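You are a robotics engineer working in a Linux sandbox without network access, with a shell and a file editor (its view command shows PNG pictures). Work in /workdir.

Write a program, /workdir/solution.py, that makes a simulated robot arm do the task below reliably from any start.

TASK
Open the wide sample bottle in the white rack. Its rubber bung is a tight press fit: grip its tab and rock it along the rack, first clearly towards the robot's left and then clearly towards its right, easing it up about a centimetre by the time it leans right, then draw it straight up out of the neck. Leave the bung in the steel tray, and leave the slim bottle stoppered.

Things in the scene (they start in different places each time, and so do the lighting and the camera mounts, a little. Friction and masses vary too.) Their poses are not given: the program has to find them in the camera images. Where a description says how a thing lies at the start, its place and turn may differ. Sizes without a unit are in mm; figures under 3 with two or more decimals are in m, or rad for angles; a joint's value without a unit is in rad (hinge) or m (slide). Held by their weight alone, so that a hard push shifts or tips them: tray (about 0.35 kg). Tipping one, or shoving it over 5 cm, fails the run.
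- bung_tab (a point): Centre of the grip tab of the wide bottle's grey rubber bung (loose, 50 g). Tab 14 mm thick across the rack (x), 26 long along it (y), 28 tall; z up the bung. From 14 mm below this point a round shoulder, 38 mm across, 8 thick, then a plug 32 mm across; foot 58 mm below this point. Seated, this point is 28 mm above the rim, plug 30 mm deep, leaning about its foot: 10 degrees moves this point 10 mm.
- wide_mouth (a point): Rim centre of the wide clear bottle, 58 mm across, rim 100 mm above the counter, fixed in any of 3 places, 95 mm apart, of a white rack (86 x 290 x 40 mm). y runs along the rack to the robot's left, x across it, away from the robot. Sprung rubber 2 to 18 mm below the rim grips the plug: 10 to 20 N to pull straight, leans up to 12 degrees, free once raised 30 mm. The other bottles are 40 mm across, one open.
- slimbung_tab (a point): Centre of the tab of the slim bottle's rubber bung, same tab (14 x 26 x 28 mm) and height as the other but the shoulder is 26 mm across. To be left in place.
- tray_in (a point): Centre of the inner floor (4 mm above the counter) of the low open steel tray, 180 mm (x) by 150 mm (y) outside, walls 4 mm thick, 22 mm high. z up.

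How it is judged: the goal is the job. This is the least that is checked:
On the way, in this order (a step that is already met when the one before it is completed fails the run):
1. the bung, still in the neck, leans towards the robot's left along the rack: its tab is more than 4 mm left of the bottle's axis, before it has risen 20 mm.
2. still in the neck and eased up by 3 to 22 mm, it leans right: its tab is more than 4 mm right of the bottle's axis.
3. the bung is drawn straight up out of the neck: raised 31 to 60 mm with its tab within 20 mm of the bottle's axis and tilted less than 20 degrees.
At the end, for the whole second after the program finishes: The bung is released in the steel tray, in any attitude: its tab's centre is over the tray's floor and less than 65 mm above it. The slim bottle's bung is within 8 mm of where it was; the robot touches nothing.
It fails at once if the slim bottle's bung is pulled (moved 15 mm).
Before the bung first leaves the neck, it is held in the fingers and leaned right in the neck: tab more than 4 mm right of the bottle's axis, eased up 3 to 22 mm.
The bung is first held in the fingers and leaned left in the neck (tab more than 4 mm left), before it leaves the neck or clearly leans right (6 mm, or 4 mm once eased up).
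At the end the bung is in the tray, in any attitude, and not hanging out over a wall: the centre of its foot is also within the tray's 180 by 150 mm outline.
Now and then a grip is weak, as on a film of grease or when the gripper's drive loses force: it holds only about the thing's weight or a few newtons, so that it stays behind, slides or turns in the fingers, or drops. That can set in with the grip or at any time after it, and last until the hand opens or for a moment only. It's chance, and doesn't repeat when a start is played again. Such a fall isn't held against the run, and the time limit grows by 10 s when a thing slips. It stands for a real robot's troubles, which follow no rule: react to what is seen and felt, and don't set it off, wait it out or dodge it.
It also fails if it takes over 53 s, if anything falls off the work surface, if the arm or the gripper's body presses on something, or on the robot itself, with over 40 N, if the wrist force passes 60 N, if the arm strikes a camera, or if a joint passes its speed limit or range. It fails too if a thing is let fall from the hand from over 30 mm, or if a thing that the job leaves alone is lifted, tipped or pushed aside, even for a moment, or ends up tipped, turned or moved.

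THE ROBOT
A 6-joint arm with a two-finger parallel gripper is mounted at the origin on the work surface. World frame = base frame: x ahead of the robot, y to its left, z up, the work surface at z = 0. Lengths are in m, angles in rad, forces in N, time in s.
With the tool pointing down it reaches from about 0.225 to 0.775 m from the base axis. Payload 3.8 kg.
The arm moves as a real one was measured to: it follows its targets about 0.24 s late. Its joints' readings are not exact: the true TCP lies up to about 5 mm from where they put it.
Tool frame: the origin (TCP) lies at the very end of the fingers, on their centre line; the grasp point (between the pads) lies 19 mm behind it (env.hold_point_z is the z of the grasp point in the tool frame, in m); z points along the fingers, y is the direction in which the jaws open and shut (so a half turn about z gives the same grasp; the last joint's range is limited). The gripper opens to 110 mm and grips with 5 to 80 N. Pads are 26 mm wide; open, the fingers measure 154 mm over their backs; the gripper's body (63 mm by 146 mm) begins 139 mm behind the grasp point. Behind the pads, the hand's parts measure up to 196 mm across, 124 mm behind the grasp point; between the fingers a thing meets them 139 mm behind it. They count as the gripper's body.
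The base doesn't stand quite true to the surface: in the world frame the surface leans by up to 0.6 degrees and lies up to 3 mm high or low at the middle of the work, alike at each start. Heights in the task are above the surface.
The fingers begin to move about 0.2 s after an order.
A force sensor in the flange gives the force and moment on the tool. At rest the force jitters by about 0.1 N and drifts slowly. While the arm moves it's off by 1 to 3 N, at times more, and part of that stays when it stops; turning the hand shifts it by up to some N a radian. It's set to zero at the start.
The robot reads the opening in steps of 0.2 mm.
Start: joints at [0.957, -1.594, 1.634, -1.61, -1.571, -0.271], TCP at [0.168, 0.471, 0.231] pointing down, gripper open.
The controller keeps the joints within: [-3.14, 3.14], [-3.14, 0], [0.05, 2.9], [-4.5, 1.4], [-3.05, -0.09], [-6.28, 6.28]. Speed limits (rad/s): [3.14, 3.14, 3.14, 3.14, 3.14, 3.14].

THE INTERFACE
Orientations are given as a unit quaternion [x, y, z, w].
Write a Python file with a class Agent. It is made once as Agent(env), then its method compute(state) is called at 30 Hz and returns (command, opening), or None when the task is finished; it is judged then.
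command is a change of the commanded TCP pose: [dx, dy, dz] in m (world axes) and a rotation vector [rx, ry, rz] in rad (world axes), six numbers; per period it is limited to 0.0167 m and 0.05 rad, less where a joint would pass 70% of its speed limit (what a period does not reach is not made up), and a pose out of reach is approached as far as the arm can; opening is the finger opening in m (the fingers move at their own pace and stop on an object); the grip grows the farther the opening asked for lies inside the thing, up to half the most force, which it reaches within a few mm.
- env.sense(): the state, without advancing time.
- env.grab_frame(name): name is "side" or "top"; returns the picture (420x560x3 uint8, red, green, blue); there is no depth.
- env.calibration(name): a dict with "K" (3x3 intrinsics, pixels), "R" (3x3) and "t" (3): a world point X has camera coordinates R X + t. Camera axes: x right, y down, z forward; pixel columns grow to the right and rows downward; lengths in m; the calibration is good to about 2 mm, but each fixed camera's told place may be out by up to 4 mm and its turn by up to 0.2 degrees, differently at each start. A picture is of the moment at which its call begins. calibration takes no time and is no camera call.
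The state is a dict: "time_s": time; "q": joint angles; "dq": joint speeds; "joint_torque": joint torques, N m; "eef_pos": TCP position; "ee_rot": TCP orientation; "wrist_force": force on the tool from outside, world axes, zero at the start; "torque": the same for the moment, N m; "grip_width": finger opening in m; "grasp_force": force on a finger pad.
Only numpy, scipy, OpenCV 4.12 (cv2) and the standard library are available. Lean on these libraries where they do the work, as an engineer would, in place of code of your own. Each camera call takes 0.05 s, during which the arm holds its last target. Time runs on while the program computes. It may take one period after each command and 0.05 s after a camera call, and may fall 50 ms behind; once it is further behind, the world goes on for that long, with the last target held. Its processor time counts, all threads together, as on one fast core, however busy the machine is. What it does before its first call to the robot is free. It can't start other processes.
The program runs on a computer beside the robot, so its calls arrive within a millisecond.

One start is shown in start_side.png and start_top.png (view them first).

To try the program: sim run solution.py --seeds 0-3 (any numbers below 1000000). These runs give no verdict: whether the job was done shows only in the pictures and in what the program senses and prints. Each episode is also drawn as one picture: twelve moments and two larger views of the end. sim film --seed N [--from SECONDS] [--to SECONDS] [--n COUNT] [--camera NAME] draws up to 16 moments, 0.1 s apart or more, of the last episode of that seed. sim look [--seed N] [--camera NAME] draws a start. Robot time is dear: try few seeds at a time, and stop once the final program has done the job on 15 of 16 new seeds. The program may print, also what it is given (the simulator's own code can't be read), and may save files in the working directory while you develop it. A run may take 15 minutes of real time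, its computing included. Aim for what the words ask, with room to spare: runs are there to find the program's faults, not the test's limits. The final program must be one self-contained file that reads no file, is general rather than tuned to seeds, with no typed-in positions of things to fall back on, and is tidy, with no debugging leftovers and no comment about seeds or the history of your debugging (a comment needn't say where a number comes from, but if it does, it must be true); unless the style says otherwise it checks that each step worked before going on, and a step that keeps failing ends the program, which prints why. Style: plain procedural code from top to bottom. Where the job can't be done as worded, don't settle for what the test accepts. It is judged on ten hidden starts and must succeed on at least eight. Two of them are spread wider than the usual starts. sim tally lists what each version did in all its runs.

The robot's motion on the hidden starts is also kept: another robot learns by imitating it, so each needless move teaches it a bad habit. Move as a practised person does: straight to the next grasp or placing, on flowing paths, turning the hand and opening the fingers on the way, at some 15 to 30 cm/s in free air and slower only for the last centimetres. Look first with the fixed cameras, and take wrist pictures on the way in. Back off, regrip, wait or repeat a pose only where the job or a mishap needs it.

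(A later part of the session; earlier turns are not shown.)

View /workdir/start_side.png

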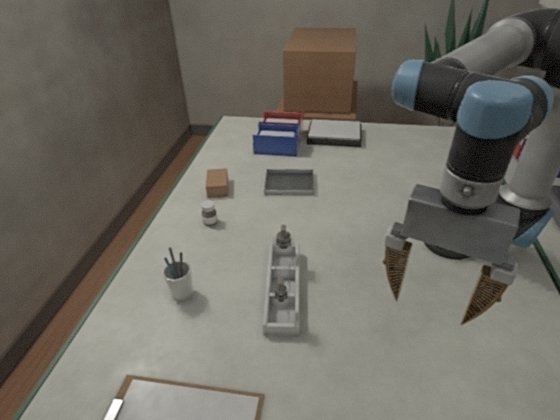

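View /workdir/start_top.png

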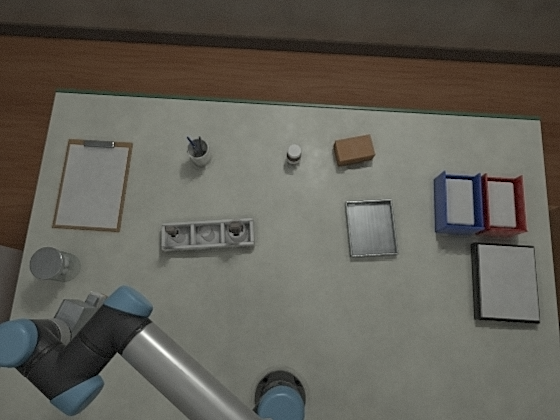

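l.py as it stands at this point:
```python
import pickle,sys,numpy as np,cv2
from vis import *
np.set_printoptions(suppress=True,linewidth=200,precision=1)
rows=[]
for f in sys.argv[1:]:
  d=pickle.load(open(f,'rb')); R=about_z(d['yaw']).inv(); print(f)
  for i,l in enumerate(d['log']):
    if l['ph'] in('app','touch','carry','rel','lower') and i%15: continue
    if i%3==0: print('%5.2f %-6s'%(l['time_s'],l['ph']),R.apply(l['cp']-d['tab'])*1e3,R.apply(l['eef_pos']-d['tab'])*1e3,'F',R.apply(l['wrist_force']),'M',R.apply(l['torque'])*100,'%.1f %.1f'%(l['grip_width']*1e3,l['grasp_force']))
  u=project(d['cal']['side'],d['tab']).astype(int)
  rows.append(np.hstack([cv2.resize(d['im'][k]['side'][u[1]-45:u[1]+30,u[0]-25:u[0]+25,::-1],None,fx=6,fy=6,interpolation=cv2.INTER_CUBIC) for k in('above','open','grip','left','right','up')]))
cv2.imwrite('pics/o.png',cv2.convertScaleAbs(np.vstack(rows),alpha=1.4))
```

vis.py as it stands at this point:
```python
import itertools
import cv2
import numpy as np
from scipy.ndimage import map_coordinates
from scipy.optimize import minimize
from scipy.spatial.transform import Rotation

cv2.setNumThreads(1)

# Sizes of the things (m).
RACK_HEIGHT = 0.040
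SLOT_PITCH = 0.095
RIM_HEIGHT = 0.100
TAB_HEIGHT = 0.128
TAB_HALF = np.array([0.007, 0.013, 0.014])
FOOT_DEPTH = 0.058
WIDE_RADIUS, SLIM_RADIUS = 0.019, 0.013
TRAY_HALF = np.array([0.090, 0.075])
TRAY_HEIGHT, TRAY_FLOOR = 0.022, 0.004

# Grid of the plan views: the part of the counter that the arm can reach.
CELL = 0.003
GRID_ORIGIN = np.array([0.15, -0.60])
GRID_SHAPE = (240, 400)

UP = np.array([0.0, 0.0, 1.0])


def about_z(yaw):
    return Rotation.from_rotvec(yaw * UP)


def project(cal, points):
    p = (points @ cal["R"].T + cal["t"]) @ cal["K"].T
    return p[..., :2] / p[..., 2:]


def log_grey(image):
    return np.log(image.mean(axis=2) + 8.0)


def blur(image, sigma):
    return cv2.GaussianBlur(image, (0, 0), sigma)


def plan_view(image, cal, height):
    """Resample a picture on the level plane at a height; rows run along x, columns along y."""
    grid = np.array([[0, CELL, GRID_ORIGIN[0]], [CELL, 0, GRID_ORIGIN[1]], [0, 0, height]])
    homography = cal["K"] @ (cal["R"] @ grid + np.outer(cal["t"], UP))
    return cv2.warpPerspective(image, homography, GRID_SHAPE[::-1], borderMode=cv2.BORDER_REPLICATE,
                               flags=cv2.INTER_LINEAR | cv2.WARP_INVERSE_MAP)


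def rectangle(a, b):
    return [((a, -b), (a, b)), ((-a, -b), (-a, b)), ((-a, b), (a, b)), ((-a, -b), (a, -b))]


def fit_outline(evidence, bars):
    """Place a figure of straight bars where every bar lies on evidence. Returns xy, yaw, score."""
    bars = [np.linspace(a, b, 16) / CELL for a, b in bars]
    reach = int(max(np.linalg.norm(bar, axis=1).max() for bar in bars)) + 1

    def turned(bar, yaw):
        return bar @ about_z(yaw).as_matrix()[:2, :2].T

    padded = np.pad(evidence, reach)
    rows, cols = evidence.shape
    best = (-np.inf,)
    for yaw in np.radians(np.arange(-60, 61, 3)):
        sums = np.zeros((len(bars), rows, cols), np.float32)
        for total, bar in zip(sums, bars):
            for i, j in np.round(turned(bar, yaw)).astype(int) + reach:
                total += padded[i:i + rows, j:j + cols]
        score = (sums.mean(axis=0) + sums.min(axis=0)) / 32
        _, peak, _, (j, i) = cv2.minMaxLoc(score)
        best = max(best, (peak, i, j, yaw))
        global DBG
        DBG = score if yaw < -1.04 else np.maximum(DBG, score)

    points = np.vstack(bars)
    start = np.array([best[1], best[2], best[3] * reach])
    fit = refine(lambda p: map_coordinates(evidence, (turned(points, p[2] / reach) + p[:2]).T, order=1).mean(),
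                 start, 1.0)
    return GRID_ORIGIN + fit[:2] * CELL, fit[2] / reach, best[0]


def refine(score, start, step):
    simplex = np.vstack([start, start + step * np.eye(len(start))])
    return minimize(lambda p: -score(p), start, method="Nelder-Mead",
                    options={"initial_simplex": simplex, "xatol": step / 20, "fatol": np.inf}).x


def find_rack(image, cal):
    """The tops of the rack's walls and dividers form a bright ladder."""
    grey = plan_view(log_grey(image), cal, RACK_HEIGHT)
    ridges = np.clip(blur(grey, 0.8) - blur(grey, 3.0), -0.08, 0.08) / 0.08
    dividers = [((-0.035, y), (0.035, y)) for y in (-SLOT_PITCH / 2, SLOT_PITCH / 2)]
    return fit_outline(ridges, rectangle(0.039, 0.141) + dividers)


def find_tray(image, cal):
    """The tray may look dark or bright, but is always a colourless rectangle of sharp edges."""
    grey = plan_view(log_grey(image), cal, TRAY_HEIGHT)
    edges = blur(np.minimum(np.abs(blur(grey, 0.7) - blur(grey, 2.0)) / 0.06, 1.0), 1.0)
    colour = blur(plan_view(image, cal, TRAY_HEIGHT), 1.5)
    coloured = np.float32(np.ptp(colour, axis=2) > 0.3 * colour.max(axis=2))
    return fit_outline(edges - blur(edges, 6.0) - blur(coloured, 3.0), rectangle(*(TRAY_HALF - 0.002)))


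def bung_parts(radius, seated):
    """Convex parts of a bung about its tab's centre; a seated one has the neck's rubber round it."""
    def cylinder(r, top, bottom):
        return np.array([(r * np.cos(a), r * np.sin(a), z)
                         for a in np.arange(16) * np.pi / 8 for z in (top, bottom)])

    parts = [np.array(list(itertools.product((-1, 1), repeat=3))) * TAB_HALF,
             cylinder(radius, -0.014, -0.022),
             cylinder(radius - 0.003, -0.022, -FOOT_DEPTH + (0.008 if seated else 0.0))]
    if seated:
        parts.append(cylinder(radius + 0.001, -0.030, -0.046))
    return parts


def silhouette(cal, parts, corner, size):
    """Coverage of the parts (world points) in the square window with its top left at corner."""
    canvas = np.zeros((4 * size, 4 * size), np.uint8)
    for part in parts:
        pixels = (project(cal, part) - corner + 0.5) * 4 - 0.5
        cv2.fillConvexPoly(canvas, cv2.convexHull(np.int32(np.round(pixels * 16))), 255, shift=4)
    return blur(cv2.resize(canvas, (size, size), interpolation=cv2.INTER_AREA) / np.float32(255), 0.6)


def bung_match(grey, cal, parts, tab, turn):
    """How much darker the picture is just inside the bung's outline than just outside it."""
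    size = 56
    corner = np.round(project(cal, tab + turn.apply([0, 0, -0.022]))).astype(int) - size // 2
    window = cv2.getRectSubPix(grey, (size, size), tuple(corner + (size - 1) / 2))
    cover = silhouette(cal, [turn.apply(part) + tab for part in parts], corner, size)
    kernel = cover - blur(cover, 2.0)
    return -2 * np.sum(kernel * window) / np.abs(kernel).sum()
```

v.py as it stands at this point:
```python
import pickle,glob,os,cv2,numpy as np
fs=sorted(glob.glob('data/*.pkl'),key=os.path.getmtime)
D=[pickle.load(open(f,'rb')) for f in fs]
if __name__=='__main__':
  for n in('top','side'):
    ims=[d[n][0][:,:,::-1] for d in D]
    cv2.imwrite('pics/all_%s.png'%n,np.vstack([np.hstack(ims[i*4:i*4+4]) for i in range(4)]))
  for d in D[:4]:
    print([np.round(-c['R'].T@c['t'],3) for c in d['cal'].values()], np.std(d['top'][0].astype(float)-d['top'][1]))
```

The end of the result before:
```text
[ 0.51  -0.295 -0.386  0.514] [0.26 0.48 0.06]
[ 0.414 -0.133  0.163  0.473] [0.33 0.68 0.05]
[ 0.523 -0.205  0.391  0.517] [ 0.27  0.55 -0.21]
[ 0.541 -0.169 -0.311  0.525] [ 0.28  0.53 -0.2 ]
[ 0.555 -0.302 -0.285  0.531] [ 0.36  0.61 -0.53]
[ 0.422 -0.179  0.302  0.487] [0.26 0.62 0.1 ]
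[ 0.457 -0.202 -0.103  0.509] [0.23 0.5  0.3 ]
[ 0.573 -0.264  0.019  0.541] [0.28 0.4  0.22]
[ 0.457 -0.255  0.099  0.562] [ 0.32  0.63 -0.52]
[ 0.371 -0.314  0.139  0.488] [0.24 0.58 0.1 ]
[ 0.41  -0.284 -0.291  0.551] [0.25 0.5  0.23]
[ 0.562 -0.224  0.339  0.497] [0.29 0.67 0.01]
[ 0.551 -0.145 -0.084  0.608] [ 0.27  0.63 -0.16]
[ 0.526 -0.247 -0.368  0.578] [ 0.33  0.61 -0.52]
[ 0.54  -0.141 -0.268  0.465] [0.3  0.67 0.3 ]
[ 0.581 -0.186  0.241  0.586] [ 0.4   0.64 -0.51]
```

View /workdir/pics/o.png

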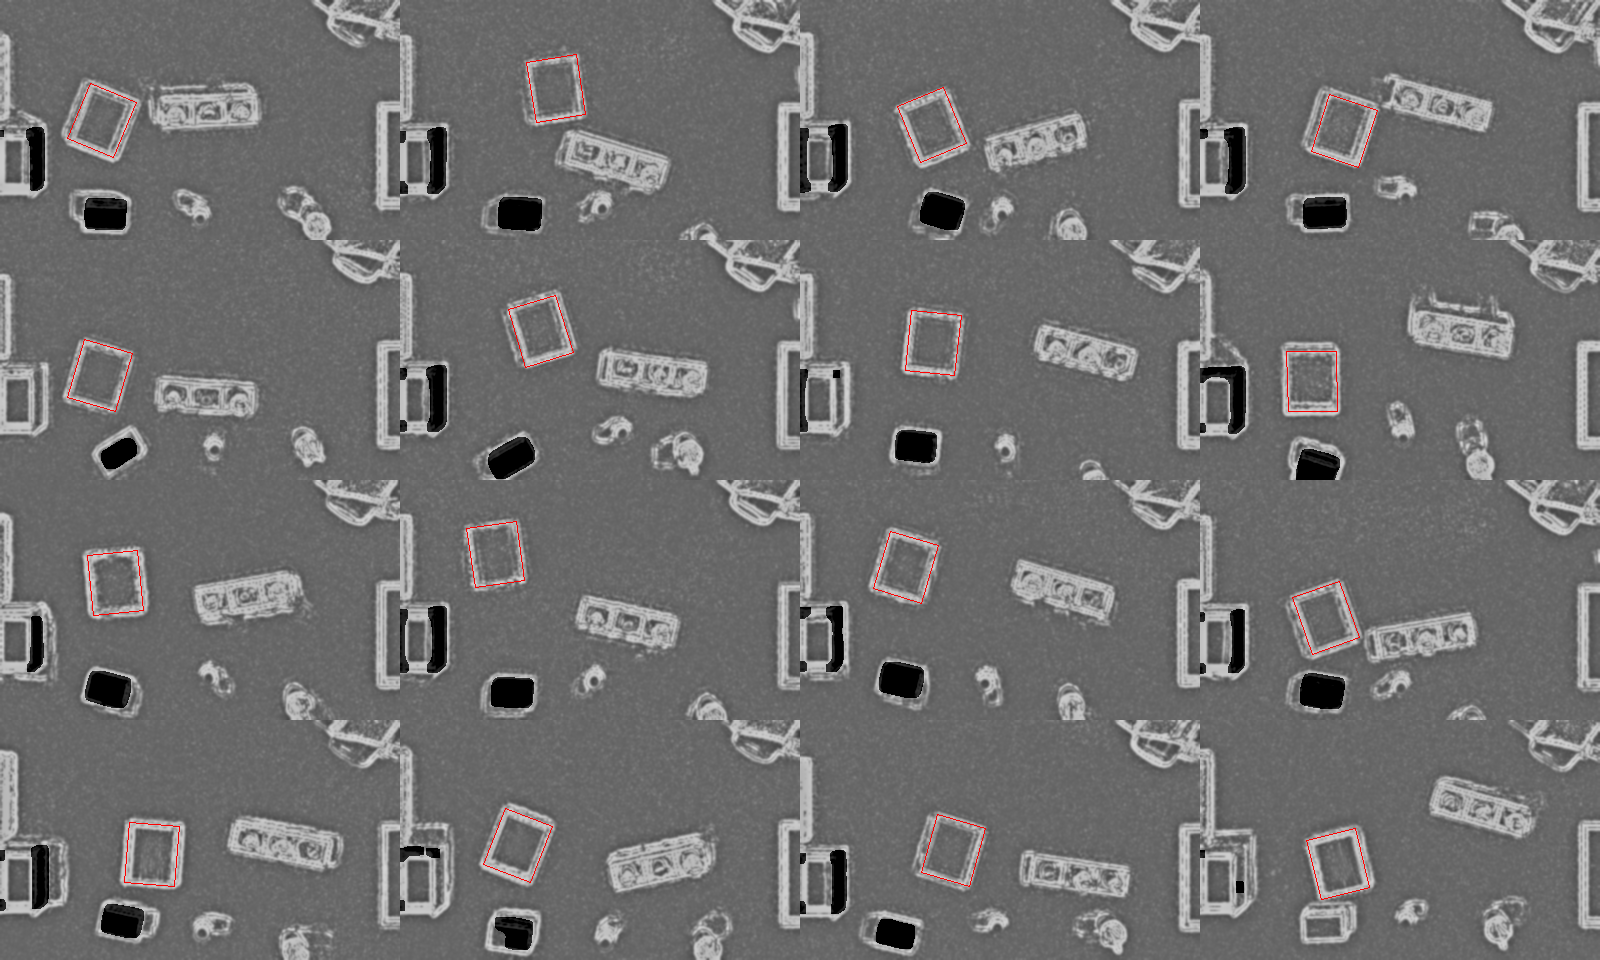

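```bash
cd /workdir; python3 - <<'E'
s=open('vis.py').read()
s=s.replace('''        global DBG
        DBG = score if yaw < -1.04 else np.maximum(DBG, score)
''','')
s=s.replace('''    colour = blur(plan_view(image, cal, TRAY_HEIGHT), 1.5)
    coloured = np.float32(np.ptp(colour, axis=2) > 0.3 * colour.max(axis=2))
    return fit_outline(edges - blur(edges, 6.0) - blur(coloured, 3.0), rectangle(*(TRAY_HALF - 0.002)))
''','''    colour = blur(plan_view(image, cal, TRAY_HEIGHT), 2.5)
    coloured = cv2.dilate(np.float32(np.ptp(colour, axis=2) > 0.3 * colour.max(axis=2)), np.ones((7, 7)))
    return fit_outline(edges - 0.5 * blur(edges, 6.0) - coloured, rectangle(*(TRAY_HALF - 0.002)))
''')
s='"""Rock the bung out of the wide sample bottle and stand it in the steel tray."""\n'+s.replace('import itertools\n','import itertools\nfrom types import SimpleNamespace\n\n')
s=s.replace('''UP = np.array([0.0, 0.0, 1.0])
''','''# Motion (m, s, rad).
PERIOD = 1 / 30
CRUISE, CREEP, ACCELERATION = 0.27, 0.018, 0.4
LEAN = np.radians(9.0)
EASE_UP = 0.011
TIP_CLEARANCE = 0.005        # of the fingertips over the shoulder when they hold the tab
CARRY_HEIGHT = 0.220         # of the fingertips; the bung's foot then clears the slim bung
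TAB_OPENING, PROBE_OPENING, BODY_OPENING = 0.045, 0.028, 0.062

# Forces (N).
FIRM_GRIP = 30.0
LEAN_RESISTANCE = 2.0
PULL_RESISTANCE = 4.0
TOUCH = 3.0

ATTEMPTS = 4
CAMERAS = ("top", "side")
UP = np.array([0.0, 0.0, 1.0])
HAND_DOWN = Rotation.from_matrix([[0, -1, 0], [-1, 0, 0], [0, 0, -1]])   # jaws along x


class Failure(Exception):
    """A step did not work and the job cannot go on."""


# ---------------------------------------------------------------- seeing
''')
s+='''

def take_pictures(env):
    return {name: np.float32(env.grab_frame(name)) for name in CAMERAS}


def survey(pictures, cals):
    """Find the rack, the wide bottle's bung in it and the tray."""
    rack_xy, rack_yaw, score = find_rack(pictures["top"], cals["top"])
    if score < 0.35:
        raise Failure("the rack is not to be seen")
    tray_xy, tray_yaw, score = find_tray(pictures["top"], cals["top"])
    if score < 0.3:
        raise Failure("the tray is not to be seen")

    turn = about_z(rack_yaw)
    slots = np.r_[rack_xy, TAB_HEIGHT] + turn.apply(np.outer([-1, 0, 1], [0, SLOT_PITCH, 0]))
    greys = {name: log_grey(pictures[name]) for name in CAMERAS}
    bungs = bung_parts(WIDE_RADIUS, seated=True), bung_parts(SLIM_RADIUS, seated=True)

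    def match(name, places, shift=(0.0, 0.0)):
        return sum(bung_match(greys[name], cals[name], parts, slots[place] + np.r_[shift, 0.0], turn)
                   for parts, place in zip(bungs, places))

    places = max(itertools.permutations(range(3), 2), key=lambda p: match("top", p))
    if match("top", places) < 0.25:
        raise Failure("the two bungs are not to be seen in the rack")
    # The cameras' calibration errors are independent, so the mean of their fits is better than either.
    shifts = [refine(lambda shift: match(name, places, shift), np.zeros(2), 0.004) for name in CAMERAS]
    if np.linalg.norm(shifts[0] - shifts[1]) < 0.02:
        slots[:, :2] += np.mean(shifts, axis=0)
    return SimpleNamespace(pictures=pictures, cals=cals, slots=slots, tab=slots[places[0]].copy(),
                           rack_turn=turn, tray=np.r_[tray_xy, TRAY_FLOOR], tray_turn=about_z(tray_yaw))


#FALLEN

# ---------------------------------------------------------------- moving
# These are generators: each yield is one period's order, after which arm.state is fresh.

def step(arm, pos, turn):
    move = pos - arm.pos
    move *= min(1.0, 0.015 / max(np.linalg.norm(move), 1e-9))
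    command = np.r_[move, (turn * arm.turn.inv()).as_rotvec()]
    arm.pos, arm.turn = arm.pos + move, turn
    yield command, arm.opening


def hold(arm, seconds, until=lambda: False):
    for _ in range(round(seconds / PERIOD)):
        if until():
            return
        yield from step(arm, arm.pos, arm.turn)


def arrived(arm, tolerance):
    return np.linalg.norm(arm.state["eef_pos"] - arm.pos) < tolerance


def force(arm):
    """Force on the tool over the last three periods, less the sensor's offset."""
    return np.median(arm.forces[-3:], axis=0) - arm.offset


def tare(arm):
    arm.offset = np.mean(arm.forces[-6:], axis=0)


def ease(s):
    s = np.clip(s, 0.0, 1.0)
    return s * s * (3 - 2 * s)


def rounded_path(corners):
    """Points along the polyline through the corners, with its bends rounded off."""
    s = np.linspace(0, 1, 20)[:, None]
    points = [corners[0]]
    for before, corner, after in zip(corners, corners[1:], corners[2:]):
        enter, leave = (corner + (p - corner) * min(0.5, 0.09 / max(np.linalg.norm(p - corner), 1e-9))
                        for p in (before, after))
        points.extend((1 - s) ** 2 * enter + 2 * s * (1 - s) * corner + s ** 2 * leave)
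    return np.array(points + [corners[-1]])


def travel(arm, corners, turn=None, stop=lambda: False):
    """Flow past the corners to the last one, turning the hand on the way. False if stopped early."""
    path = rounded_path([arm.pos, *corners])
    along = np.r_[0.0, np.cumsum(np.linalg.norm(np.diff(path, axis=0), axis=1))]
    first_turn = arm.turn
    swing = np.zeros(3) if turn is None else (turn * first_turn.inv()).as_rotvec()
    turning_length = max(0.85 * along[-1], 1e-6)
    top_speed = min(CRUISE, 0.8 * turning_length / max(np.linalg.norm(swing), 1e-6))
    done, speed = 0.0, CREEP
    while done < along[-1]:
        if stop():
            return False
        braking = np.sqrt(CREEP ** 2 + 2 * ACCELERATION * (along[-1] - done))
        speed = min(top_speed, speed + ACCELERATION * PERIOD, braking)
        done += speed * PERIOD
        pos = np.array([np.interp(done, along, axis) for axis in path.T])
        yield from step(arm, pos, Rotation.from_rotvec(swing * ease(done / turning_length)) * first_turn)
    return True


def feel_down(arm, lowest):
    """Creep down until something bears the hand up, and rest there. False if nothing does."""
    for _ in range(round(((arm.pos[2] - lowest) / CREEP + 0.3) / PERIOD)):
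        if force(arm)[2] > TOUCH:
            yield from step(arm, np.r_[arm.pos[:2], arm.state["eef_pos"][2] + 0.001], arm.turn)
            return True
        yield from step(arm, np.r_[arm.pos[:2], max(lowest, arm.pos[2] - CREEP * PERIOD)], arm.turn)
    return False


def close_fingers(arm):
    """Close as the hand comes to rest. Returns the width of what is held."""
    yield from hold(arm, 0.6, until=lambda: arrived(arm, 0.003))
    arm.opening = 0.0
    yield from hold(arm, 0.2)
    tare(arm)
    yield from hold(arm, 0.6, until=lambda: arm.state["grasp_force"] > FIRM_GRIP)
    yield from hold(arm, 0.07)
    return arm.state["grip_width"]


def open_fingers(arm, opening):
    arm.opening = opening
    yield from hold(arm, 0.8, until=lambda: arm.state["grip_width"] > opening - 0.003)


def hand_empty(arm):
    return arm.state["grip_width"] < 0.005


# ---------------------------------------------------------------- the job

def grip_point(scene, rise):
    """Where the fingertips hold the tab of the upright bung, raised that far in the neck."""
    return scene.tab + (rise - TAB_HALF[2] + TIP_CLEARANCE) * UP


def reach_tab(arm, scene):
    arm.opening = TAB_OPENING
    goal = grip_point(scene, 0.0)
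    if not (yield from travel(arm, [goal + 0.085 * UP, goal], scene.rack_turn * HAND_DOWN,
                              stop=lambda: force(arm)[2] > 12.0)):
        yield from travel(arm, [arm.state["eef_pos"] + 0.03 * UP])
        raise Failure("the fingers met something on the way to the tab")


def feel_for_bung(arm, scene):
    """After a slip, find by touch how far the bung stands raised. None if it has left the neck."""
    upright = scene.rack_turn * HAND_DOWN
    start = grip_point(scene, np.clip(arm.pos[2] - grip_point(scene, 0.0)[2], 0.010, 0.028))
    yield from open_fingers(arm, TAB_OPENING)
    yield from travel(arm, [np.r_[start[:2], max(start[2], arm.pos[2])], start], upright)
    arm.opening = PROBE_OPENING
    if not (yield from feel_down(arm, grip_point(scene, -TIP_CLEARANCE - 0.008)[2])):
        return None
    rise = arm.pos[2] + TIP_CLEARANCE - grip_point(scene, 0.0)[2]
    yield from travel(arm, [grip_point(scene, rise)])
    return rise


def rock(arm, scene, held, leans, rises, seconds):
    """Lean the bung about its foot, left being positive, while raising it.

    The hand gives way across the rack, which centres it over the neck.
    Returns the forces felt, in the rack's axes, or None if the grip gave way.
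    """
    across = scene.rack_turn.apply([1.0, 0.0, 0.0])
    felt = []
    for s in np.arange(PERIOD, seconds + 0.15, PERIOD) / seconds:
        felt.append(scene.rack_turn.inv().apply(force(arm)))
        if arm.state["grasp_force"] < FIRM_GRIP or abs(arm.state["grip_width"] - held) > 0.001:
            return None
        scene.tab += across * np.clip(0.002 * felt[-1][0], -0.006, 0.006) * PERIOD
        lean = Rotation.from_rotvec(-across * np.interp(ease(s), (0, 1), leans))
        foot = scene.tab - FOOT_DEPTH * UP
        pos = foot + lean.apply(grip_point(scene, 0.0) - foot) + np.interp(ease(s), (0, 1), rises) * UP
        yield from step(arm, pos, lean * scene.rack_turn * HAND_DOWN)
    return np.array(felt)


def lean_left(arm, scene, held, rise):
    """True if the bung came along: it then pushes back through the last part of the stroke."""
    felt = yield from rock(arm, scene, held, (0.0, LEAN), (rise, rise), 0.8)
    return felt is not None and np.all(felt[-8:, 1] < -LEAN_RESISTANCE)


def lean_right(arm, scene, held, rise):
    """True if the bung came along: the neck then drags on it from early in the stroke to the end."""
    eased = max(EASE_UP, rise + 0.003)
    felt = yield from rock(arm, scene, held, (LEAN, -LEAN), (rise, eased), 1.2)
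    if felt is None or felt[-1, 1] < 0.5 or np.any(felt[-15:, 2] > -PULL_RESISTANCE):
        return False
    return (yield from rock(arm, scene, held, (-LEAN, 0.0), (eased, eased + 0.003), 0.55)) is not None


def carry_to_tray(arm, scene, held, hang):
    """Draw the bung straight up, take it over and set it down; it reaches `hang` below the fingertips.

    Returns "placed", "lost" if it left the fingers, or "unsure" if it may have moved in them.
    """
    shifted = False

    def lost():
        nonlocal shifted
        shifted |= arm.state["grasp_force"] < FIRM_GRIP or abs(arm.state["grip_width"] - held) > 0.0005
        return hand_empty(arm)

    def trouble():
        return lost() or shifted

    level = scene.tray + hang * UP
    over_tray = np.r_[level[:2], CARRY_HEIGHT]
    corners = [np.r_[arm.pos[:2], CARRY_HEIGHT], over_tray, level + 0.005 * UP]
    # A bung that has slid hangs lower than expected, so the creeping then begins higher.
    if not (yield from travel(arm, corners, stop=lambda: lost() or (shifted and arm.pos[2] < level[2] + 0.04
                                                                    and np.linalg.norm(arm.pos[:2] - level[:2]) < 0.01))):
        if hand_empty(arm):
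            return "lost"
    touched = yield from feel_down(arm, level[2] - 0.012)
    if hand_empty(arm):
        return "lost"
    as_expected = touched and not shifted and abs(arm.pos[2] - level[2]) < 0.008
    yield from open_fingers(arm, held + 0.025)
    yield from travel(arm, [arm.pos + 0.07 * UP])
    yield from hold(arm, 0.6, until=lambda: arrived(arm, 0.005))
    return "placed" if as_expected else "unsure"


def unstopper(arm, scene):
    """Rock the bung out and take it to the tray. True if it is known to stand there."""
    yield from reach_tab(arm, scene)
    rise, rocked = 0.0, False
    for _ in range(ATTEMPTS + 1):
        held = yield from close_fingers(arm)
        if not 0.009 < held < 0.017:
            print("The fingers did not close on the tab.")
        elif not (rocked and rise > 0.008):
            if not (yield from lean_left(arm, scene, held, rise)):
                print("The grip gave way while leaning left; gripping again.")
                yield from open_fingers(arm, TAB_OPENING)
                yield from travel(arm, [grip_point(scene, rise)], scene.rack_turn * HAND_DOWN)
                continue
            rocked = yield from lean_right(arm, scene, held, rise)
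            if not rocked:
                print("The grip gave way while leaning right.")
        if rocked and 0.009 < held < 0.017:
            outcome = yield from carry_to_tray(arm, scene, held, FOOT_DEPTH - TAB_HALF[2] + TIP_CLEARANCE)
            if outcome != "lost":
                return outcome == "placed"
            print("The bung slipped from the fingers.")
            if np.linalg.norm(arm.state["eef_pos"][:2] - scene.tab[:2]) > 0.015:
                return False
        rise = yield from feel_for_bung(arm, scene)
        if rise is None:
            return False
    raise Failure("the bung could not be worked out of the neck")


def job(env, arm):
    home = arm.pos, arm.turn
    scene = survey(take_pictures(env), {name: env.calibration(name) for name in CAMERAS})
    if (yield from unstopper(arm, scene)):
        return
    yield from travel(arm, [np.r_[arm.pos[:2], home[0][2]], home[0]], home[1])
    yield from hold(arm, 1.0, until=lambda: arrived(arm, 0.002))
    arm.after = take_pictures(env)


class Agent:
    def __init__(self, env):
        self.arm = SimpleNamespace(state=None, forces=[], offset=np.zeros(3))
        self.orders = job(env, self.arm)

    def compute(self, state):
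        arm = self.arm
        if arm.state is None:
            arm.pos, arm.turn = np.array(state["eef_pos"]), Rotation.from_quat(state["ee_rot"])
            arm.opening = state["grip_width"]
        arm.state = state
        arm.forces.append(np.array(state["wrist_force"]))
        try:
            return next(self.orders, None)
        except Failure as failure:
            print(f"Stopped: {failure}.")
            return None
'''
open('solution.py','w').write(s)
E
cat > mk.py <<'E'
# development wrapper: solution.py + logging + optional fault injection
import sys
inj=sys.argv[1] if len(sys.argv)>1 else 'None'
open('dev.py','w').write(open('solution.py').read()+'''
import pickle
INJ=%s
_A=Agent; _survey=survey; G={}
def survey(*a):
    G['scene']=_survey(*a); G['tab0']=G['scene'].tab.copy(); return G['scene']
_tp=take_pictures
def take_pictures(env):
    p=_tp(env); G.setdefault('pics',[]).append({k:np.uint8(v) for k,v in p.items()}); return p
class Agent(_A):
    def __init__(s,env):
        super().__init__(env); s.log=[]; s.env=env; s.t0=None; s.last=None
    def compute(s,st):
        r=super().compute(st)
        g=s.orders; names=[]
        while g is not None: names.append(g.__name__); g=g.gi_yieldfrom
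        ph='/'.join(n for n in names[1:] if n not in('step','unstopper','rock','travel','hold'))
        s.log.append(dict(st,cp=s.arm.pos.copy(),ph=ph,F=force(s.arm)))
        if INJ and r is not None:
            sc=G['scene']
            if s.t0 is None and eval(INJ[0]): s.t0=st['time_s']; print('inject',round(s.t0,2))
            if s.t0 is not None and st['time_s']<s.t0+INJ[1]: r=(r[0],INJ[2])
        if r is None:
            sc=G['scene']; k='%%d_%%d'%%(G['tab0'][0]*1e3,G['tab0'][1]*1e3)
            pickle.dump(dict(log=s.log,scene=vars(sc),tab0=G['tab0'],pics=G['pics']),open('/workdir/logs/%%s.pkl'%%k,'wb'))
            L=s.log; R=sc.rack_turn.inv()
            def seg(n): return np.array([R.apply(l['F']) for l in L if l['ph']==n]).reshape(-1,3)
            a,b=seg('lean_left'),seg('lean_right'); z=[l['eef_pos'][2] for l in L if l['ph']=='carry_to_tray/open_fingers']
            print(k,'xshift',np.round(R.apply(sc.tab-G['tab0'])[0]*1e3,1),'placez',np.round(z[-1:],4),'Fx0',a[:2,0].round(1)[-1:],'left Fy',a[-8:,1].round(1)[::2],'right Fy',b[:40][-1:,1].round(1),'Fz',b[25:40:3,2].round(1))
        return r
'''%inj)
E
mkdir -p logs; rm log_*; python3 mk.py; sim run dev.py --seeds 0-5
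```

```text
seed 0: ran (12.55 s, 0.25 s of it while the program computed)
  peaks (forces smoothed over 0.04 s; joint_speed as a share of its limit): {'wrist_N': 33.96, 'joint_speed': 0.2}
  printed:
    652_146 xshift 0.4 placez [0.0557] Fx0 [-0.6] left Fy [-3.2 -4.  -4.3 -4.4] right Fy [2.9] Fz [-8.8 -8.6 -8.1 -8.  -8.3]
seed 1: ran (12.3 s, 0.23 s of it while the program computed)
  peaks (forces smoothed over 0.04 s; joint_speed as a share of its limit): {'wrist_N': 27.23, 'joint_speed': 0.32}
  printed:
    579_103 xshift 2.5 placez [0.0544] Fx0 [1.7] left Fy [-3.  -3.1 -3.3 -3.8] right Fy [1.3] Fz [-7.8 -8.2 -8.2 -8.1 -8.1]
seed 2: ran (12.13 s, 0.3 s of it while the program computed)
  peaks (forces smoothed over 0.04 s; joint_speed as a share of its limit): {'wrist_N': 26.56, 'joint_speed': 0.2}
  printed:
    490_219 xshift -3.9 placez [0.0543] Fx0 [-6.1] left Fy [-3.5 -3.9 -4.2 -4.3] right Fy [3.3] Fz [-10.1 -10.1  -9.8  -9.2  -9.2]
seed 3: ran (12.27 s, 0.24 s of it while the program computed)
  peaks (forces smoothed over 0.04 s; joint_speed as a share of its limit): {'wrist_N': 22.58, 'joint_speed': 0.31}
  printed:
    488_-69 xshift 0.0 placez [0.0535] Fx0 [-1.9] left Fy [-2.9 -2.8 -2.8 -3. ] right Fy [2.1] Fz [-9.8 -9.9 -9.2 -8.9 -8.8]
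seed 4: ran (12.14 s, 0.21 s of it while the program computed)
  peaks (forces smoothed over 0.04 s; joint_speed as a share of its limit): {'wrist_N': 29.68, 'joint_speed': 0.2}
  printed:
    487_254 xshift 1.4 placez [0.055] Fx0 [-0.] left Fy [-3.5 -3.5 -4.1 -4.4] right Fy [2.8] Fz [-8.2 -8.6 -8.4 -8.1 -8.1]
seed 5: ran (12.3 s, 0.17 s of it while the program computed)
  peaks (forces smoothed over 0.04 s; joint_speed as a share of its limit): {'wrist_N': 31.86, 'joint_speed': 0.21}
  printed:
    558_268 xshift 0.3 placez [0.0557] Fx0 [-0.7] left Fy [-3.  -3.  -3.1 -3.4] right Fy [2.] Fz [-8.4 -7.9 -8.1 -8.7 -7.8]
seed 0 drawn, picture: /workdir/pics/film_24_0.png
seed 1 drawn, picture: /workdir/pics/film_24_1.png
seed 2 drawn, picture: /workdir/pics/film_24_2.png
seed 3 drawn, picture: /workdir/pics/film_24_3.png
seed 4 drawn, picture: /workdir/pics/film_24_4.png
seed 5 drawn, picture: /workdir/pics/film_24_5.png
6 run
```

View /workdir/pics/film_24_2.png

```bash
cd /workdir; cat > l.py <<'E'
import pickle,sys,numpy as np
np.set_printoptions(suppress=True,linewidth=200,precision=1)
d=pickle.load(open('logs/%s.pkl'%sys.argv[1],'rb')); R=d['scene']['rack_turn'].inv(); L=d['log']
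t0,t1,k=map(float,sys.argv[2:5])
for i,l in enumerate(L):
    if i and i%k==0 and t0<=l['time_s']<=t1: print('%5.2f %-28s'%(l['time_s'],l['ph']),R.apply(l['cp']-d['tab0'])*1e3,R.apply(l['eef_pos']-d['tab0'])*1e3,'v%.0f'%(np.linalg.norm(l['eef_pos']-L[i-1]['eef_pos'])*3e4),'F',R.apply(l['F']),'%.1f %.1f'%(l['grip_width']*1e3,l['grasp_force']))
E
python3 l.py 490_219 1.5 13 3; python3 l.py 652_146 10 11.5 1
```

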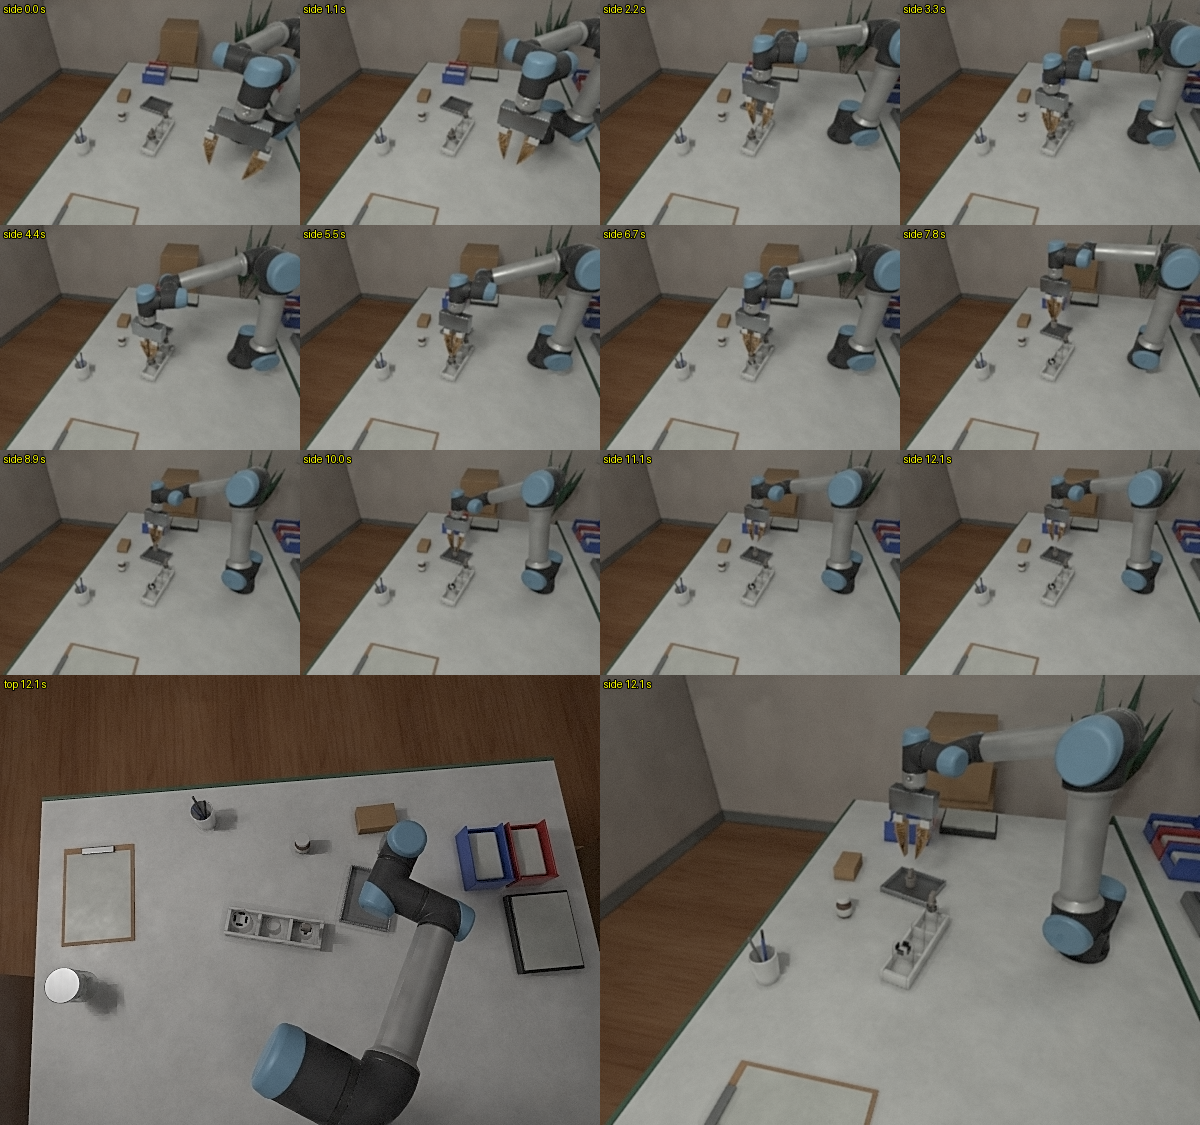

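```text
 1.50 reach_tab                    [-163.5   71.3   87.8] [-226.9  100.5   92.5] v267 F [ 0.3 -0.2 -0.8] 45.0 0.0
 1.60 reach_tab                    [-138.8   60.5   86. ] [-202.4   89.8   90.7] v268 F [-0.2  0.6 -0.3] 45.0 0.0
 1.70 reach_tab                    [-114.1   49.8   84.3] [-177.8   79.1   88.9] v269 F [-0.2 -0.2 -0.3] 45.0 0.0
 1.80 reach_tab                    [-89.4  39.   82.5] [-153.2   68.4   87.2] v269 F [-0.4 -0.1 -0.4] 45.0 0.0
 1.90 reach_tab                    [-64.7  28.2  80.1] [-128.6   57.7   85.4] v269 F [ 0.1 -0.1 -0.2] 45.0 0.0
 2.00 reach_tab                    [-40.4  17.6  75.1] [-103.9   46.9   83.6] v270 F [-1.1  0.4 -0.1] 45.0 0.0
 2.10 reach_tab                    [-17.6   7.7  65. ] [-79.3  36.2  81.1] v269 F [ 0.1  0.1 -0.1] 45.0 0.0
 2.20 reach_tab                    [-2.7  1.2 47.6] [-55.1  25.6  76.6] v268 F [-0.5  0.4  0.2] 45.0 0.0
 2.30 reach_tab                    [ 0.  0. 28.] [-32.7  15.8  67.9] v253 F [ 1.2 -0.2  0.8] 45.0 0.0
 2.40 reach_tab                    [ 0.   0.  12.1] [-16.2   8.3  54.2] v214 F [ 0.8 -0.2  0.9] 45.0 0.0
 2.50 reach_tab                    [0.  0.  0.4] [-7.2  4.  38. ] v181 F [ 0.6 -0.5 -0.1] 45.0 0.0
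 2.60 reach_tab                    [ 0.  0. -7.] [-3.   1.9 22.5] v152 F [ 0.6 -0.5  0.3] 45.0 0.0
 2.70 close_fingers                [ 0.  0. -9.] [-1.2  0.8  9.6] v119 F [ 0.1 -0.6 -0.1] 45.0 0.0
 2.80 close_fingers                [ 0.  0. -9.] [-0.5  0.4  0.4] v78 F [ 0.1  0.2 -0.8] 45.0 0.0
 2.90 close_fingers                [ 0.  0. -9.] [-0.3  0.1 -4.7] v39 F [-0.5  0.  -0.6] 45.0 0.0
 3.00 close_fingers                [ 0.  0. -9.] [-0.1  0.1 -7.1] v18 F [-0.  -0.2 -0. ] 45.0 0.0
 3.10 close_fingers                [ 0.  0. -9.] [-0.1  0.  -8.2] v8 F [ 0.  -0.1  0. ] 45.0 0.0
 3.20 close_fingers                [ 0.  0. -9.] [-0.   0.  -8.6] v3 F [-0.   0.   0.1] 40.2 0.0
 3.30 close_fingers                [ 0.  0. -9.] [-0.4  0.1 -8.8] v11 F [-5.7 -0.4  5. ] 12.1 40.3
 3.40 lean_left                    [-0.4  0.2 -9. ] [-0.6  0.2 -8.9] v0 F [-6.1 -0.1  6.1] 12.1 40.2
 3.50 lean_left                    [-1.   0.9 -9. ] [-0.6  0.2 -8.9] v1 F [-5.7 -0.6  6.3] 12.1 40.2
 3.60 lean_left                    [-1.6  2.  -9. ] [-0.8  0.3 -8.9] v3 F [-5.2 -0.8  6.3] 12.1 40.2
 3.70 lean_left                    [-2.2  3.4 -9.1] [-1.1  0.7 -8.9] v6 F [-4.2 -2.1  6. ] 11.9 40.1
 3.80 lean_left                    [-2.8  4.8 -9.2] [-1.5  1.4 -8.9] v10 F [-3.9 -2.6  5.6] 11.9 40.1
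 3.90 lean_left                    [-3.4  6.1 -9.4] [-2.   2.4 -8.9] v12 F [-2.6 -3.3  5.8] 11.9 40.1
 4.00 lean_left                    [-3.8  7.1 -9.5] [-2.4  3.7 -8.9] v13 F [-2.1 -3.4  6.5] 11.7 40.0
 4.10 lean_left                    [-4.   7.6 -9.6] [-2.8  4.9 -9. ] v13 F [-0.7 -3.9  7. ] 11.7 40.0
 4.20 lean_left                    [-4.2  7.7 -9.6] [-3.1  6.  -9. ] v10 F [-0.8 -4.3  8.2] 11.7 40.0
 4.30 lean_right                   [-4.2  7.6 -9.6] [-3.3  6.7 -8.9] v6 F [ 0.3 -4.1  8.6] 11.7 40.0
 4.40 lean_right                   [-4.1  7.1 -9.1] [-3.4  7.  -8.9] v3 F [ 0.9 -4.2  8.5] 11.7 40.0
 4.50 lean_right                   [-3.8  6.2 -8.3] [-3.4  7.1 -8.9] v1 F [ 1.4 -4.   7.6] 11.7 40.0
 4.60 lean_right                   [-3.5  4.8 -7.2] [-3.5  6.8 -8.8] v4 F [ 2.  -3.1  4.8] 11.7 40.0
 4.70 lean_right                   [-3.   3.1 -5.8] [-3.7  6.2 -8.6] v8 F [ 2.1 -1.5 -1.5] 11.7 40.0
 4.80 lean_right                   [-2.7  1.3 -4.4] [-3.9  5.1 -8.1] v14 F [ 0.7  0.3 -5.9] 11.7 40.0
 4.90 lean_right                   [-2.7 -0.6 -3. ] [-3.8  3.7 -7.3] v18 F [-0.   0.4 -8.1] 11.7 40.0
 5.00 lean_right                   [-2.8 -2.5 -1.8] [-3.8  2.  -6.2] v21 F [-0.9  0.6 -9.5] 11.7 40.0
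 5.10 lean_right                   [-3.2 -4.3 -0.6] [-3.8  0.2 -5. ] v22 F [ -1.7   1.1 -10.3] 11.7 40.0
 5.20 lean_right                   [-3.4 -5.7  0.3] [-3.8 -1.6 -3.7] v22 F [ -1.3   1.7 -10.1] 11.7 40.0
 5.30 lean_right                   [-3.6 -6.9  0.9] [-3.9 -3.3 -2.5] v20 F [-0.9  2.4 -9.7] 11.7 40.0
 5.40 lean_right                   [-3.8 -7.5  1.3] [-4.1 -4.8 -1.4] v18 F [-0.9  3.1 -9.6] 11.7 40.0
 5.50 lean_right                   [-4.  -7.7  1.4] [-4.2 -6.  -0.6] v14 F [-0.6  2.8 -9.2] 11.7 40.0
 5.60 lean_right                   [-4.1 -7.7  1.4] [-4.3 -6.9  0.1] v9 F [-0.3  3.3 -9.1] 11.7 40.0
 5.70 lean_right                   [-4.1 -7.   1.8] [-4.4 -7.3  0.4] v4 F [ 0.3  3.1 -9.3] 11.7 40.0
 5.80 lean_right                   [-4.  -5.4  2.6] [-4.6 -7.4  0.6] v3 F [ 0.5  2.7 -8.8] 11.7 40.0
 5.90 lean_right                   [-3.9 -3.3  3.6] [-4.6 -7.   0.9] v7 F [-0.   2.7 -9.2] 11.7 40.0
 6.00 lean_right                   [-4.  -1.4  4.4] [-4.6 -6.   1.5] v14 F [-0.2  1.9 -9.5] 11.7 40.0
 6.10 lean_right                   [-4.  -0.2  4.9] [-4.6 -4.5  2.2] v18 F [-0.2  1.2 -9. ] 11.7 40.0
 6.20 lean_right                   [-4. -0.  5.] [-4.6 -2.9  2.9] v18 F [ 0.2  0.6 -9.5] 11.7 40.0
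 6.30 lean_right                   [-3.9 -0.   5. ] [-4.6 -1.6  3.4] v12 F [ 0.6 -0.5 -9.5] 11.7 40.0
 6.40 carry_to_tray                [-3.9 -0.   9.5] [-4.6 -0.9  3.8] v6 F [-0.  -0.7 -9.5] 11.7 40.0
 6.50 carry_to_tray                [-3.9 -0.  17.9] [-4.6 -0.5  4.7] v15 F [ -0.2  -0.4 -10.2] 11.7 40.0
 6.60 carry_to_tray                [-3.9 -0.  30.4] [-4.6 -0.3  8.1] v43 F [ -0.1   0.  -10. ] 11.7 40.0
 6.70 carry_to_tray                [-3.9 -0.  46.9] [-4.2 -0.1 15. ] v87 F [-0.7  0.1 -8.3] 11.7 40.0
 6.80 carry_to_tray                [-2.  -4.6 66.4] [-3.9 -0.  25.7] v117 F [ 0.7  0.6 -2. ] 11.7 40.0
 6.90 carry_to_tray                [  5.1 -21.9  81.6] [-3.4 -0.6 39.7] v153 F [-0.1  0.6 -1.3] 11.7 40.0
 7.00 carry_to_tray                [ 15.  -45.8  89.1] [-1.1 -5.3 56. ] v181 F [-0.3  1.2 -0.7] 11.7 40.0
 7.10 carry_to_tray                [ 25.2 -70.6  91.7] [  4.2 -17.5  70.6] v208 F [-0.9  1.5 -0.5] 11.7 40.0
 7.20 carry_to_tray                [ 35.5 -95.6  92. ] [ 12.  -35.9  80.8] v232 F [-0.1  1.1 -0. ] 11.7 40.0
 7.30 carry_to_tray                [  45.8 -120.5   92. ] [ 21.1 -57.7  86.7] v249 F [-0.3  0.4  0.3] 11.7 40.0
 7.40 carry_to_tray                [  56.1 -145.5   92. ] [ 30.9 -81.3  89.6] v260 F [-0.8  0.8 -0.4] 11.7 40.0
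 7.50 carry_to_tray                [  66.4 -170.4   92. ] [  41.  -105.6   91. ] v265 F [-0.   0.4 -0.5] 11.7 40.0
 7.60 carry_to_tray                [  76.7 -195.4   92. ] [  51.2 -130.2   91.5] v267 F [-0.   0.3 -0.2] 11.7 40.0
 7.70 carry_to_tray                [  87.  -220.4   92. ] [  61.4 -155.    91.8] v268 F [-0.   0.8 -1.1] 11.7 40.0
 7.80 carry_to_tray                [  97.3 -245.3   92. ] [  71.7 -179.8   91.9] v269 F [-0.8  0.3 -1. ] 11.7 40.0
 7.90 carry_to_tray                [ 107.5 -270.3   92. ] [  81.9 -204.7   91.9] v269 F [-0.9 -0.6 -0.7] 11.7 40.0
 8.00 carry_to_tray                [ 117.8 -295.2   91.3] [  92.2 -229.6   92. ] v270 F [ 0.1 -0.  -0.4] 11.7 40.0
 8.10 carry_to_tray                [ 127.9 -319.7   86. ] [ 102.5 -254.5   92. ] v270 F [-0.6  0.8  0.3] 11.7 40.0
 8.20 carry_to_tray                [ 136.9 -341.5   73.2] [ 112.8 -279.4   90.9] v269 F [ 0.1  0.2 -0.2] 11.7 40.0
 8.30 carry_to_tray                [ 143.1 -356.5   51.9] [ 122.8 -303.7   86.5] v265 F [-0.6  0.3  0.4] 11.7 40.0
 8.40 carry_to_tray                [ 145.8 -363.1   26. ] [ 131.8 -325.7   76.3] v257 F [-0.1 -0.2  0.6] 11.7 40.0
 8.50 carry_to_tray                [ 146.1 -363.9   -0.1] [ 138.9 -342.9   59.6] v249 F [ 0.7 -1.3  0.4] 11.7 40.0
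 8.60 carry_to_tray                [ 146.1 -363.9  -22.5] [ 143.3 -353.9   37.9] v248 F [ 0.8 -0.8 -0.2] 11.7 40.0
 8.70 carry_to_tray                [ 146.1 -363.9  -40.7] [ 145.4 -359.5   14.4] v239 F [ 0.5 -0.5 -0.6] 11.7 40.0
 8.80 carry_to_tray                [ 146.1 -363.9  -54.7] [ 146.3 -362.1   -8. ] v217 F [ 0.3 -0.3 -1.3] 11.7 40.0
 8.90 carry_to_tray                [ 146.1 -363.9  -64.5] [ 146.5 -363.2  -27.6] v185 F [-0.   0.1 -0.3] 11.7 40.0
 9.00 carry_to_tray                [ 146.1 -363.9  -69.8] [ 146.5 -363.6  -43.6] v148 F [-0.3 -0.1 -1.3] 11.7 40.0
 9.10 carry_to_tray/feel_down      [ 146.1 -363.9  -71.2] [ 146.3 -363.8  -55.6] v107 F [-0.1  0.  -1.1] 11.7 40.0
 9.20 carry_to_tray/feel_down      [ 146.1 -363.9  -73. ] [ 146.2 -363.8  -63.3] v64 F [ 0.1 -0.6 -1.4] 11.7 40.0
 9.30 carry_to_tray/feel_down      [ 146.1 -363.9  -74.8] [ 146.2 -363.9  -67.9] v37 F [ 0.1  0.  -0.8] 11.7 40.0
 9.40 carry_to_tray/feel_down      [ 146.1 -363.9  -76.6] [ 146.1 -363.9  -71. ] v28 F [-0.3  0.2 -0.6] 11.7 40.0
 9.50 carry_to_tray/feel_down      [ 146.1 -363.9  -78.4] [ 146.1 -363.9  -73.3] v22 F [ 0.   0.1 -0.4] 11.7 40.0
 9.60 carry_to_tray/open_fingers   [ 146.1 -363.9  -73.1] [ 146.8 -364.1  -74.3] v10 F [-4.4  1.3 19.7] 11.7 40.0
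 9.70 carry_to_tray/open_fingers   [ 146.1 -363.9  -73.1] [ 147.  -364.1  -74.2] v6 F [-5.2  1.9 25. ] 11.7 40.1
 9.80 carry_to_tray/open_fingers   [ 146.1 -363.9  -73.1] [ 146.5 -363.9  -73.9] v5 F [-1.7  1.   7.8] 11.7 40.0
 9.90 carry_to_tray/open_fingers   [ 146.1 -363.9  -73.1] [ 146.2 -363.9  -73.7] v3 F [-0.2  0.2 -0.1] 31.3 0.0
10.00 carry_to_tray                [ 146.1 -363.9  -68.6] [ 146.1 -363.9  -73.4] v3 F [-0.1 -0.1 -0.1] 36.5 0.0
10.10 carry_to_tray                [ 146.1 -363.9  -60.2] [ 146.1 -363.9  -72.5] v15 F [-0.2  0.  -0.5] 37.0 0.0
10.20 carry_to_tray                [ 146.1 -363.9  -47.7] [ 146.  -363.9  -69.2] v43 F [ 0.  -0.2 -0.8] 37.0 0.0
10.30 carry_to_tray                [ 146.1 -363.9  -31.6] [ 146.1 -363.9  -62.6] v78 F [ 0.3 -0.2 -1.3] 37.0 0.0
10.40 carry_to_tray                [ 146.1 -363.9  -17.8] [ 146.2 -363.9  -52.4] v114 F [-0.3  0.  -1.1] 37.0 0.0
10.50 carry_to_tray                [ 146.1 -363.9   -8.2] [ 146.4 -364.   -39.5] v133 F [-0.3 -0.1 -0.4] 37.0 0.0
10.60 carry_to_tray                [ 146.1 -363.9   -3.1] [ 146.5 -364.   -26.7] v123 F [-0.1  0.  -0.6] 37.0 0.0
10.70 carry_to_tray                [ 146.1 -363.9   -3.1] [ 146.5 -364.   -16.2] v95 F [ 0.2  0.6 -0.4] 37.0 0.0
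10.80 carry_to_tray                [ 146.1 -363.9   -3.1] [ 146.5 -364.    -9.3] v55 F [-0.2 -0.1  0.2] 37.0 0.0
10.02 carry_to_tray/open_fingers   [-147.3 -336.8  -71.6] [-146.4 -337.2  -72.9] v14 F [-4.5  1.  25. ] 11.7 40.2
10.05 carry_to_tray/open_fingers   [-147.3 -336.8  -71.6] [-146.1 -337.3  -73.1] v12 F [-6.3  1.3 32.2] 11.7 40.2
10.08 carry_to_tray/open_fingers   [-147.3 -336.8  -71.6] [-145.9 -337.3  -73.1] v4 F [-6.5  1.9 32.8] 11.9 40.2
10.12 carry_to_tray/open_fingers   [-147.3 -336.8  -71.6] [-146.1 -337.2  -73. ] v7 F [-6.   2.  32.8] 11.7 40.2
10.15 carry_to_tray/open_fingers   [-147.3 -336.8  -71.6] [-146.4 -337.2  -72.8] v9 F [-4.6  1.4 24.4] 11.7 40.1
10.18 carry_to_tray/open_fingers   [-147.3 -336.8  -71.6] [-146.6 -337.1  -72.7] v9 F [-3.4  1.  16.4] 11.7 40.1
10.22 carry_to_tray/open_fingers   [-147.3 -336.8  -71.6] [-146.9 -337.   -72.6] v7 F [-2.1  0.4 10.2] 11.7 40.0
10.25 carry_to_tray/open_fingers   [-147.3 -336.8  -71.6] [-146.9 -337.   -72.4] v6 F [-1.3 -0.3  5.8] 16.6 0.0
10.28 carry_to_tray/open_fingers   [-147.3 -336.8  -71.6] [-147.2 -336.9  -72.4] v8 F [-0.4 -0.1  0.5] 25.5 0.0
10.32 carry_to_tray/open_fingers   [-147.3 -336.8  -71.6] [-147.3 -336.8  -72.3] v4 F [0.1 0.1 0.1] 31.1 0.0
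10.35 carry_to_tray                [-147.3 -336.8  -70.6] [-147.3 -336.8  -72.2] v4 F [ 0.4 -0.4  0.1] 34.0 0.0
10.38 carry_to_tray                [-147.3 -336.8  -69.1] [-147.3 -336.8  -72.1] v4 F [ 0.2 -0.4  0.1] 35.4 0.0
10.42 carry_to_tray                [-147.3 -336.8  -67.2] [-147.3 -336.8  -72. ] v3 F [ 0.1 -0.3  0.3] 36.1 0.0
10.45 carry_to_tray                [-147.3 -336.8  -64.8] [-147.3 -336.8  -71.8] v5 F [ 0.1 -0.3  0.3] 36.5 0.0
10.48 carry_to_tray                [-147.3 -336.8  -62. ] [-147.4 -336.8  -71.5] v9 F [ 0.2  0.  -0.2] 36.7 0.0
10.52 carry_to_tray                [-147.3 -336.8  -58.7] [-147.4 -336.8  -71. ] v15 F [ 0.2  0.1 -0.3] 36.7 0.0
10.55 carry_to_tray                [-147.3 -336.8  -55. ] [-147.4 -336.8  -70.2] v23 F [ 0.3  0.1 -0.3] 36.7 0.0
10.58 carry_to_tray                [-147.3 -336.8  -50.8] [-147.4 -336.8  -69.1] v33 F [ 0.2  0.1 -0.5] 36.7 0.0
10.62 carry_to_tray                [-147.3 -336.8  -46.2] [-147.4 -336.8  -67.7] v43 F [ 0.2 -0.1 -0.4] 36.7 0.0
10.65 carry_to_tray                [-147.3 -336.8  -41.2] [-147.4 -336.8  -65.9] v54 F [ 0.3 -0.2 -0.4] 36.7 0.0
10.68 carry_to_tray                [-147.3 -336.8  -35.7] [-147.4 -336.8  -63.7] v66 F [ 0.6 -0.1 -0.3] 36.7 0.0
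10.72 carry_to_tray                [-147.3 -336.8  -30.2] [-147.4 -336.8  -61.1] v78 F [ 0.6 -0.2 -0.3] 36.7 0.0
10.75 carry_to_tray                [-147.3 -336.8  -25.1] [-147.4 -336.8  -58.1] v90 F [ 0.1 -0.3 -0.3] 36.7 0.0
10.78 carry_to_tray                [-147.3 -336.8  -20.5] [-147.3 -336.8  -54.7] v102 F [-0.3 -0.5 -0.6] 36.7 0.0
10.82 carry_to_tray                [-147.3 -336.8  -16.3] [-147.3 -336.9  -50.9] v114 F [-0.2 -0.7 -0.7] 36.7 0.0
10.85 carry_to_tray                [-147.3 -336.8  -12.7] [-147.2 -336.9  -46.8] v124 F [-0.  -0.7 -0.7] 36.7 0.0
10.88 carry_to_tray                [-147.3 -336.8   -9.5] [-147.1 -336.9  -42.5] v130 F [-0.1 -0.3 -0.7] 36.7 0.0
10.92 carry_to_tray                [-147.3 -336.8   -6.8] [-147.  -336.9  -38. ] v133 F [ 0.2 -0.2 -0.5] 36.7 0.0
10.95 carry_to_tray                [-147.3 -336.8   -4.6] [-147.  -337.   -33.6] v132 F [ 0.7 -0.1 -0.3] 36.7 0.0
10.98 carry_to_tray                [-147.3 -336.8   -2.8] [-146.9 -337.   -29.4] v128 F [ 0.7 -0.1 -0.3] 36.7 0.0
11.02 carry_to_tray                [-147.3 -336.8   -1.6] [-146.9 -337.   -25.3] v123 F [ 0.6 -0.2 -0.1] 36.7 0.0
11.05 carry_to_tray                [-147.3 -336.8   -1.6] [-146.9 -337.   -21.4] v115 F [ 0.6 -0.2  0.1] 36.7 0.0
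11.08 carry_to_tray                [-147.3 -336.8   -1.6] [-146.9 -337.   -17.9] v106 F [ 0.5 -0.3  0.1] 36.7 0.0
11.12 carry_to_tray                [-147.3 -336.8   -1.6] [-146.9 -337.   -14.7] v95 F [ 0.2 -0.6  0. ] 36.7 0.0
11.15 carry_to_tray                [-147.3 -336.8   -1.6] [-146.9 -337.   -12. ] v82 F [-0.  -0.7 -0.2] 36.7 0.0
11.18 carry_to_tray                [-147.3 -336.8   -1.6] [-146.9 -337.    -9.8] v68 F [-0.2 -0.1 -0.2] 36.7 0.0
11.22 carry_to_tray                [-147.3 -336.8   -1.6] [-147.  -336.9   -7.9] v55 F [-0.2  0.  -0.2] 36.7 0.0
11.25                              [-147.3 -336.8   -1.6] [-147.  -336.9   -6.5] v43 F [-0.1  0.1 -0.2] 36.7 0.0
```

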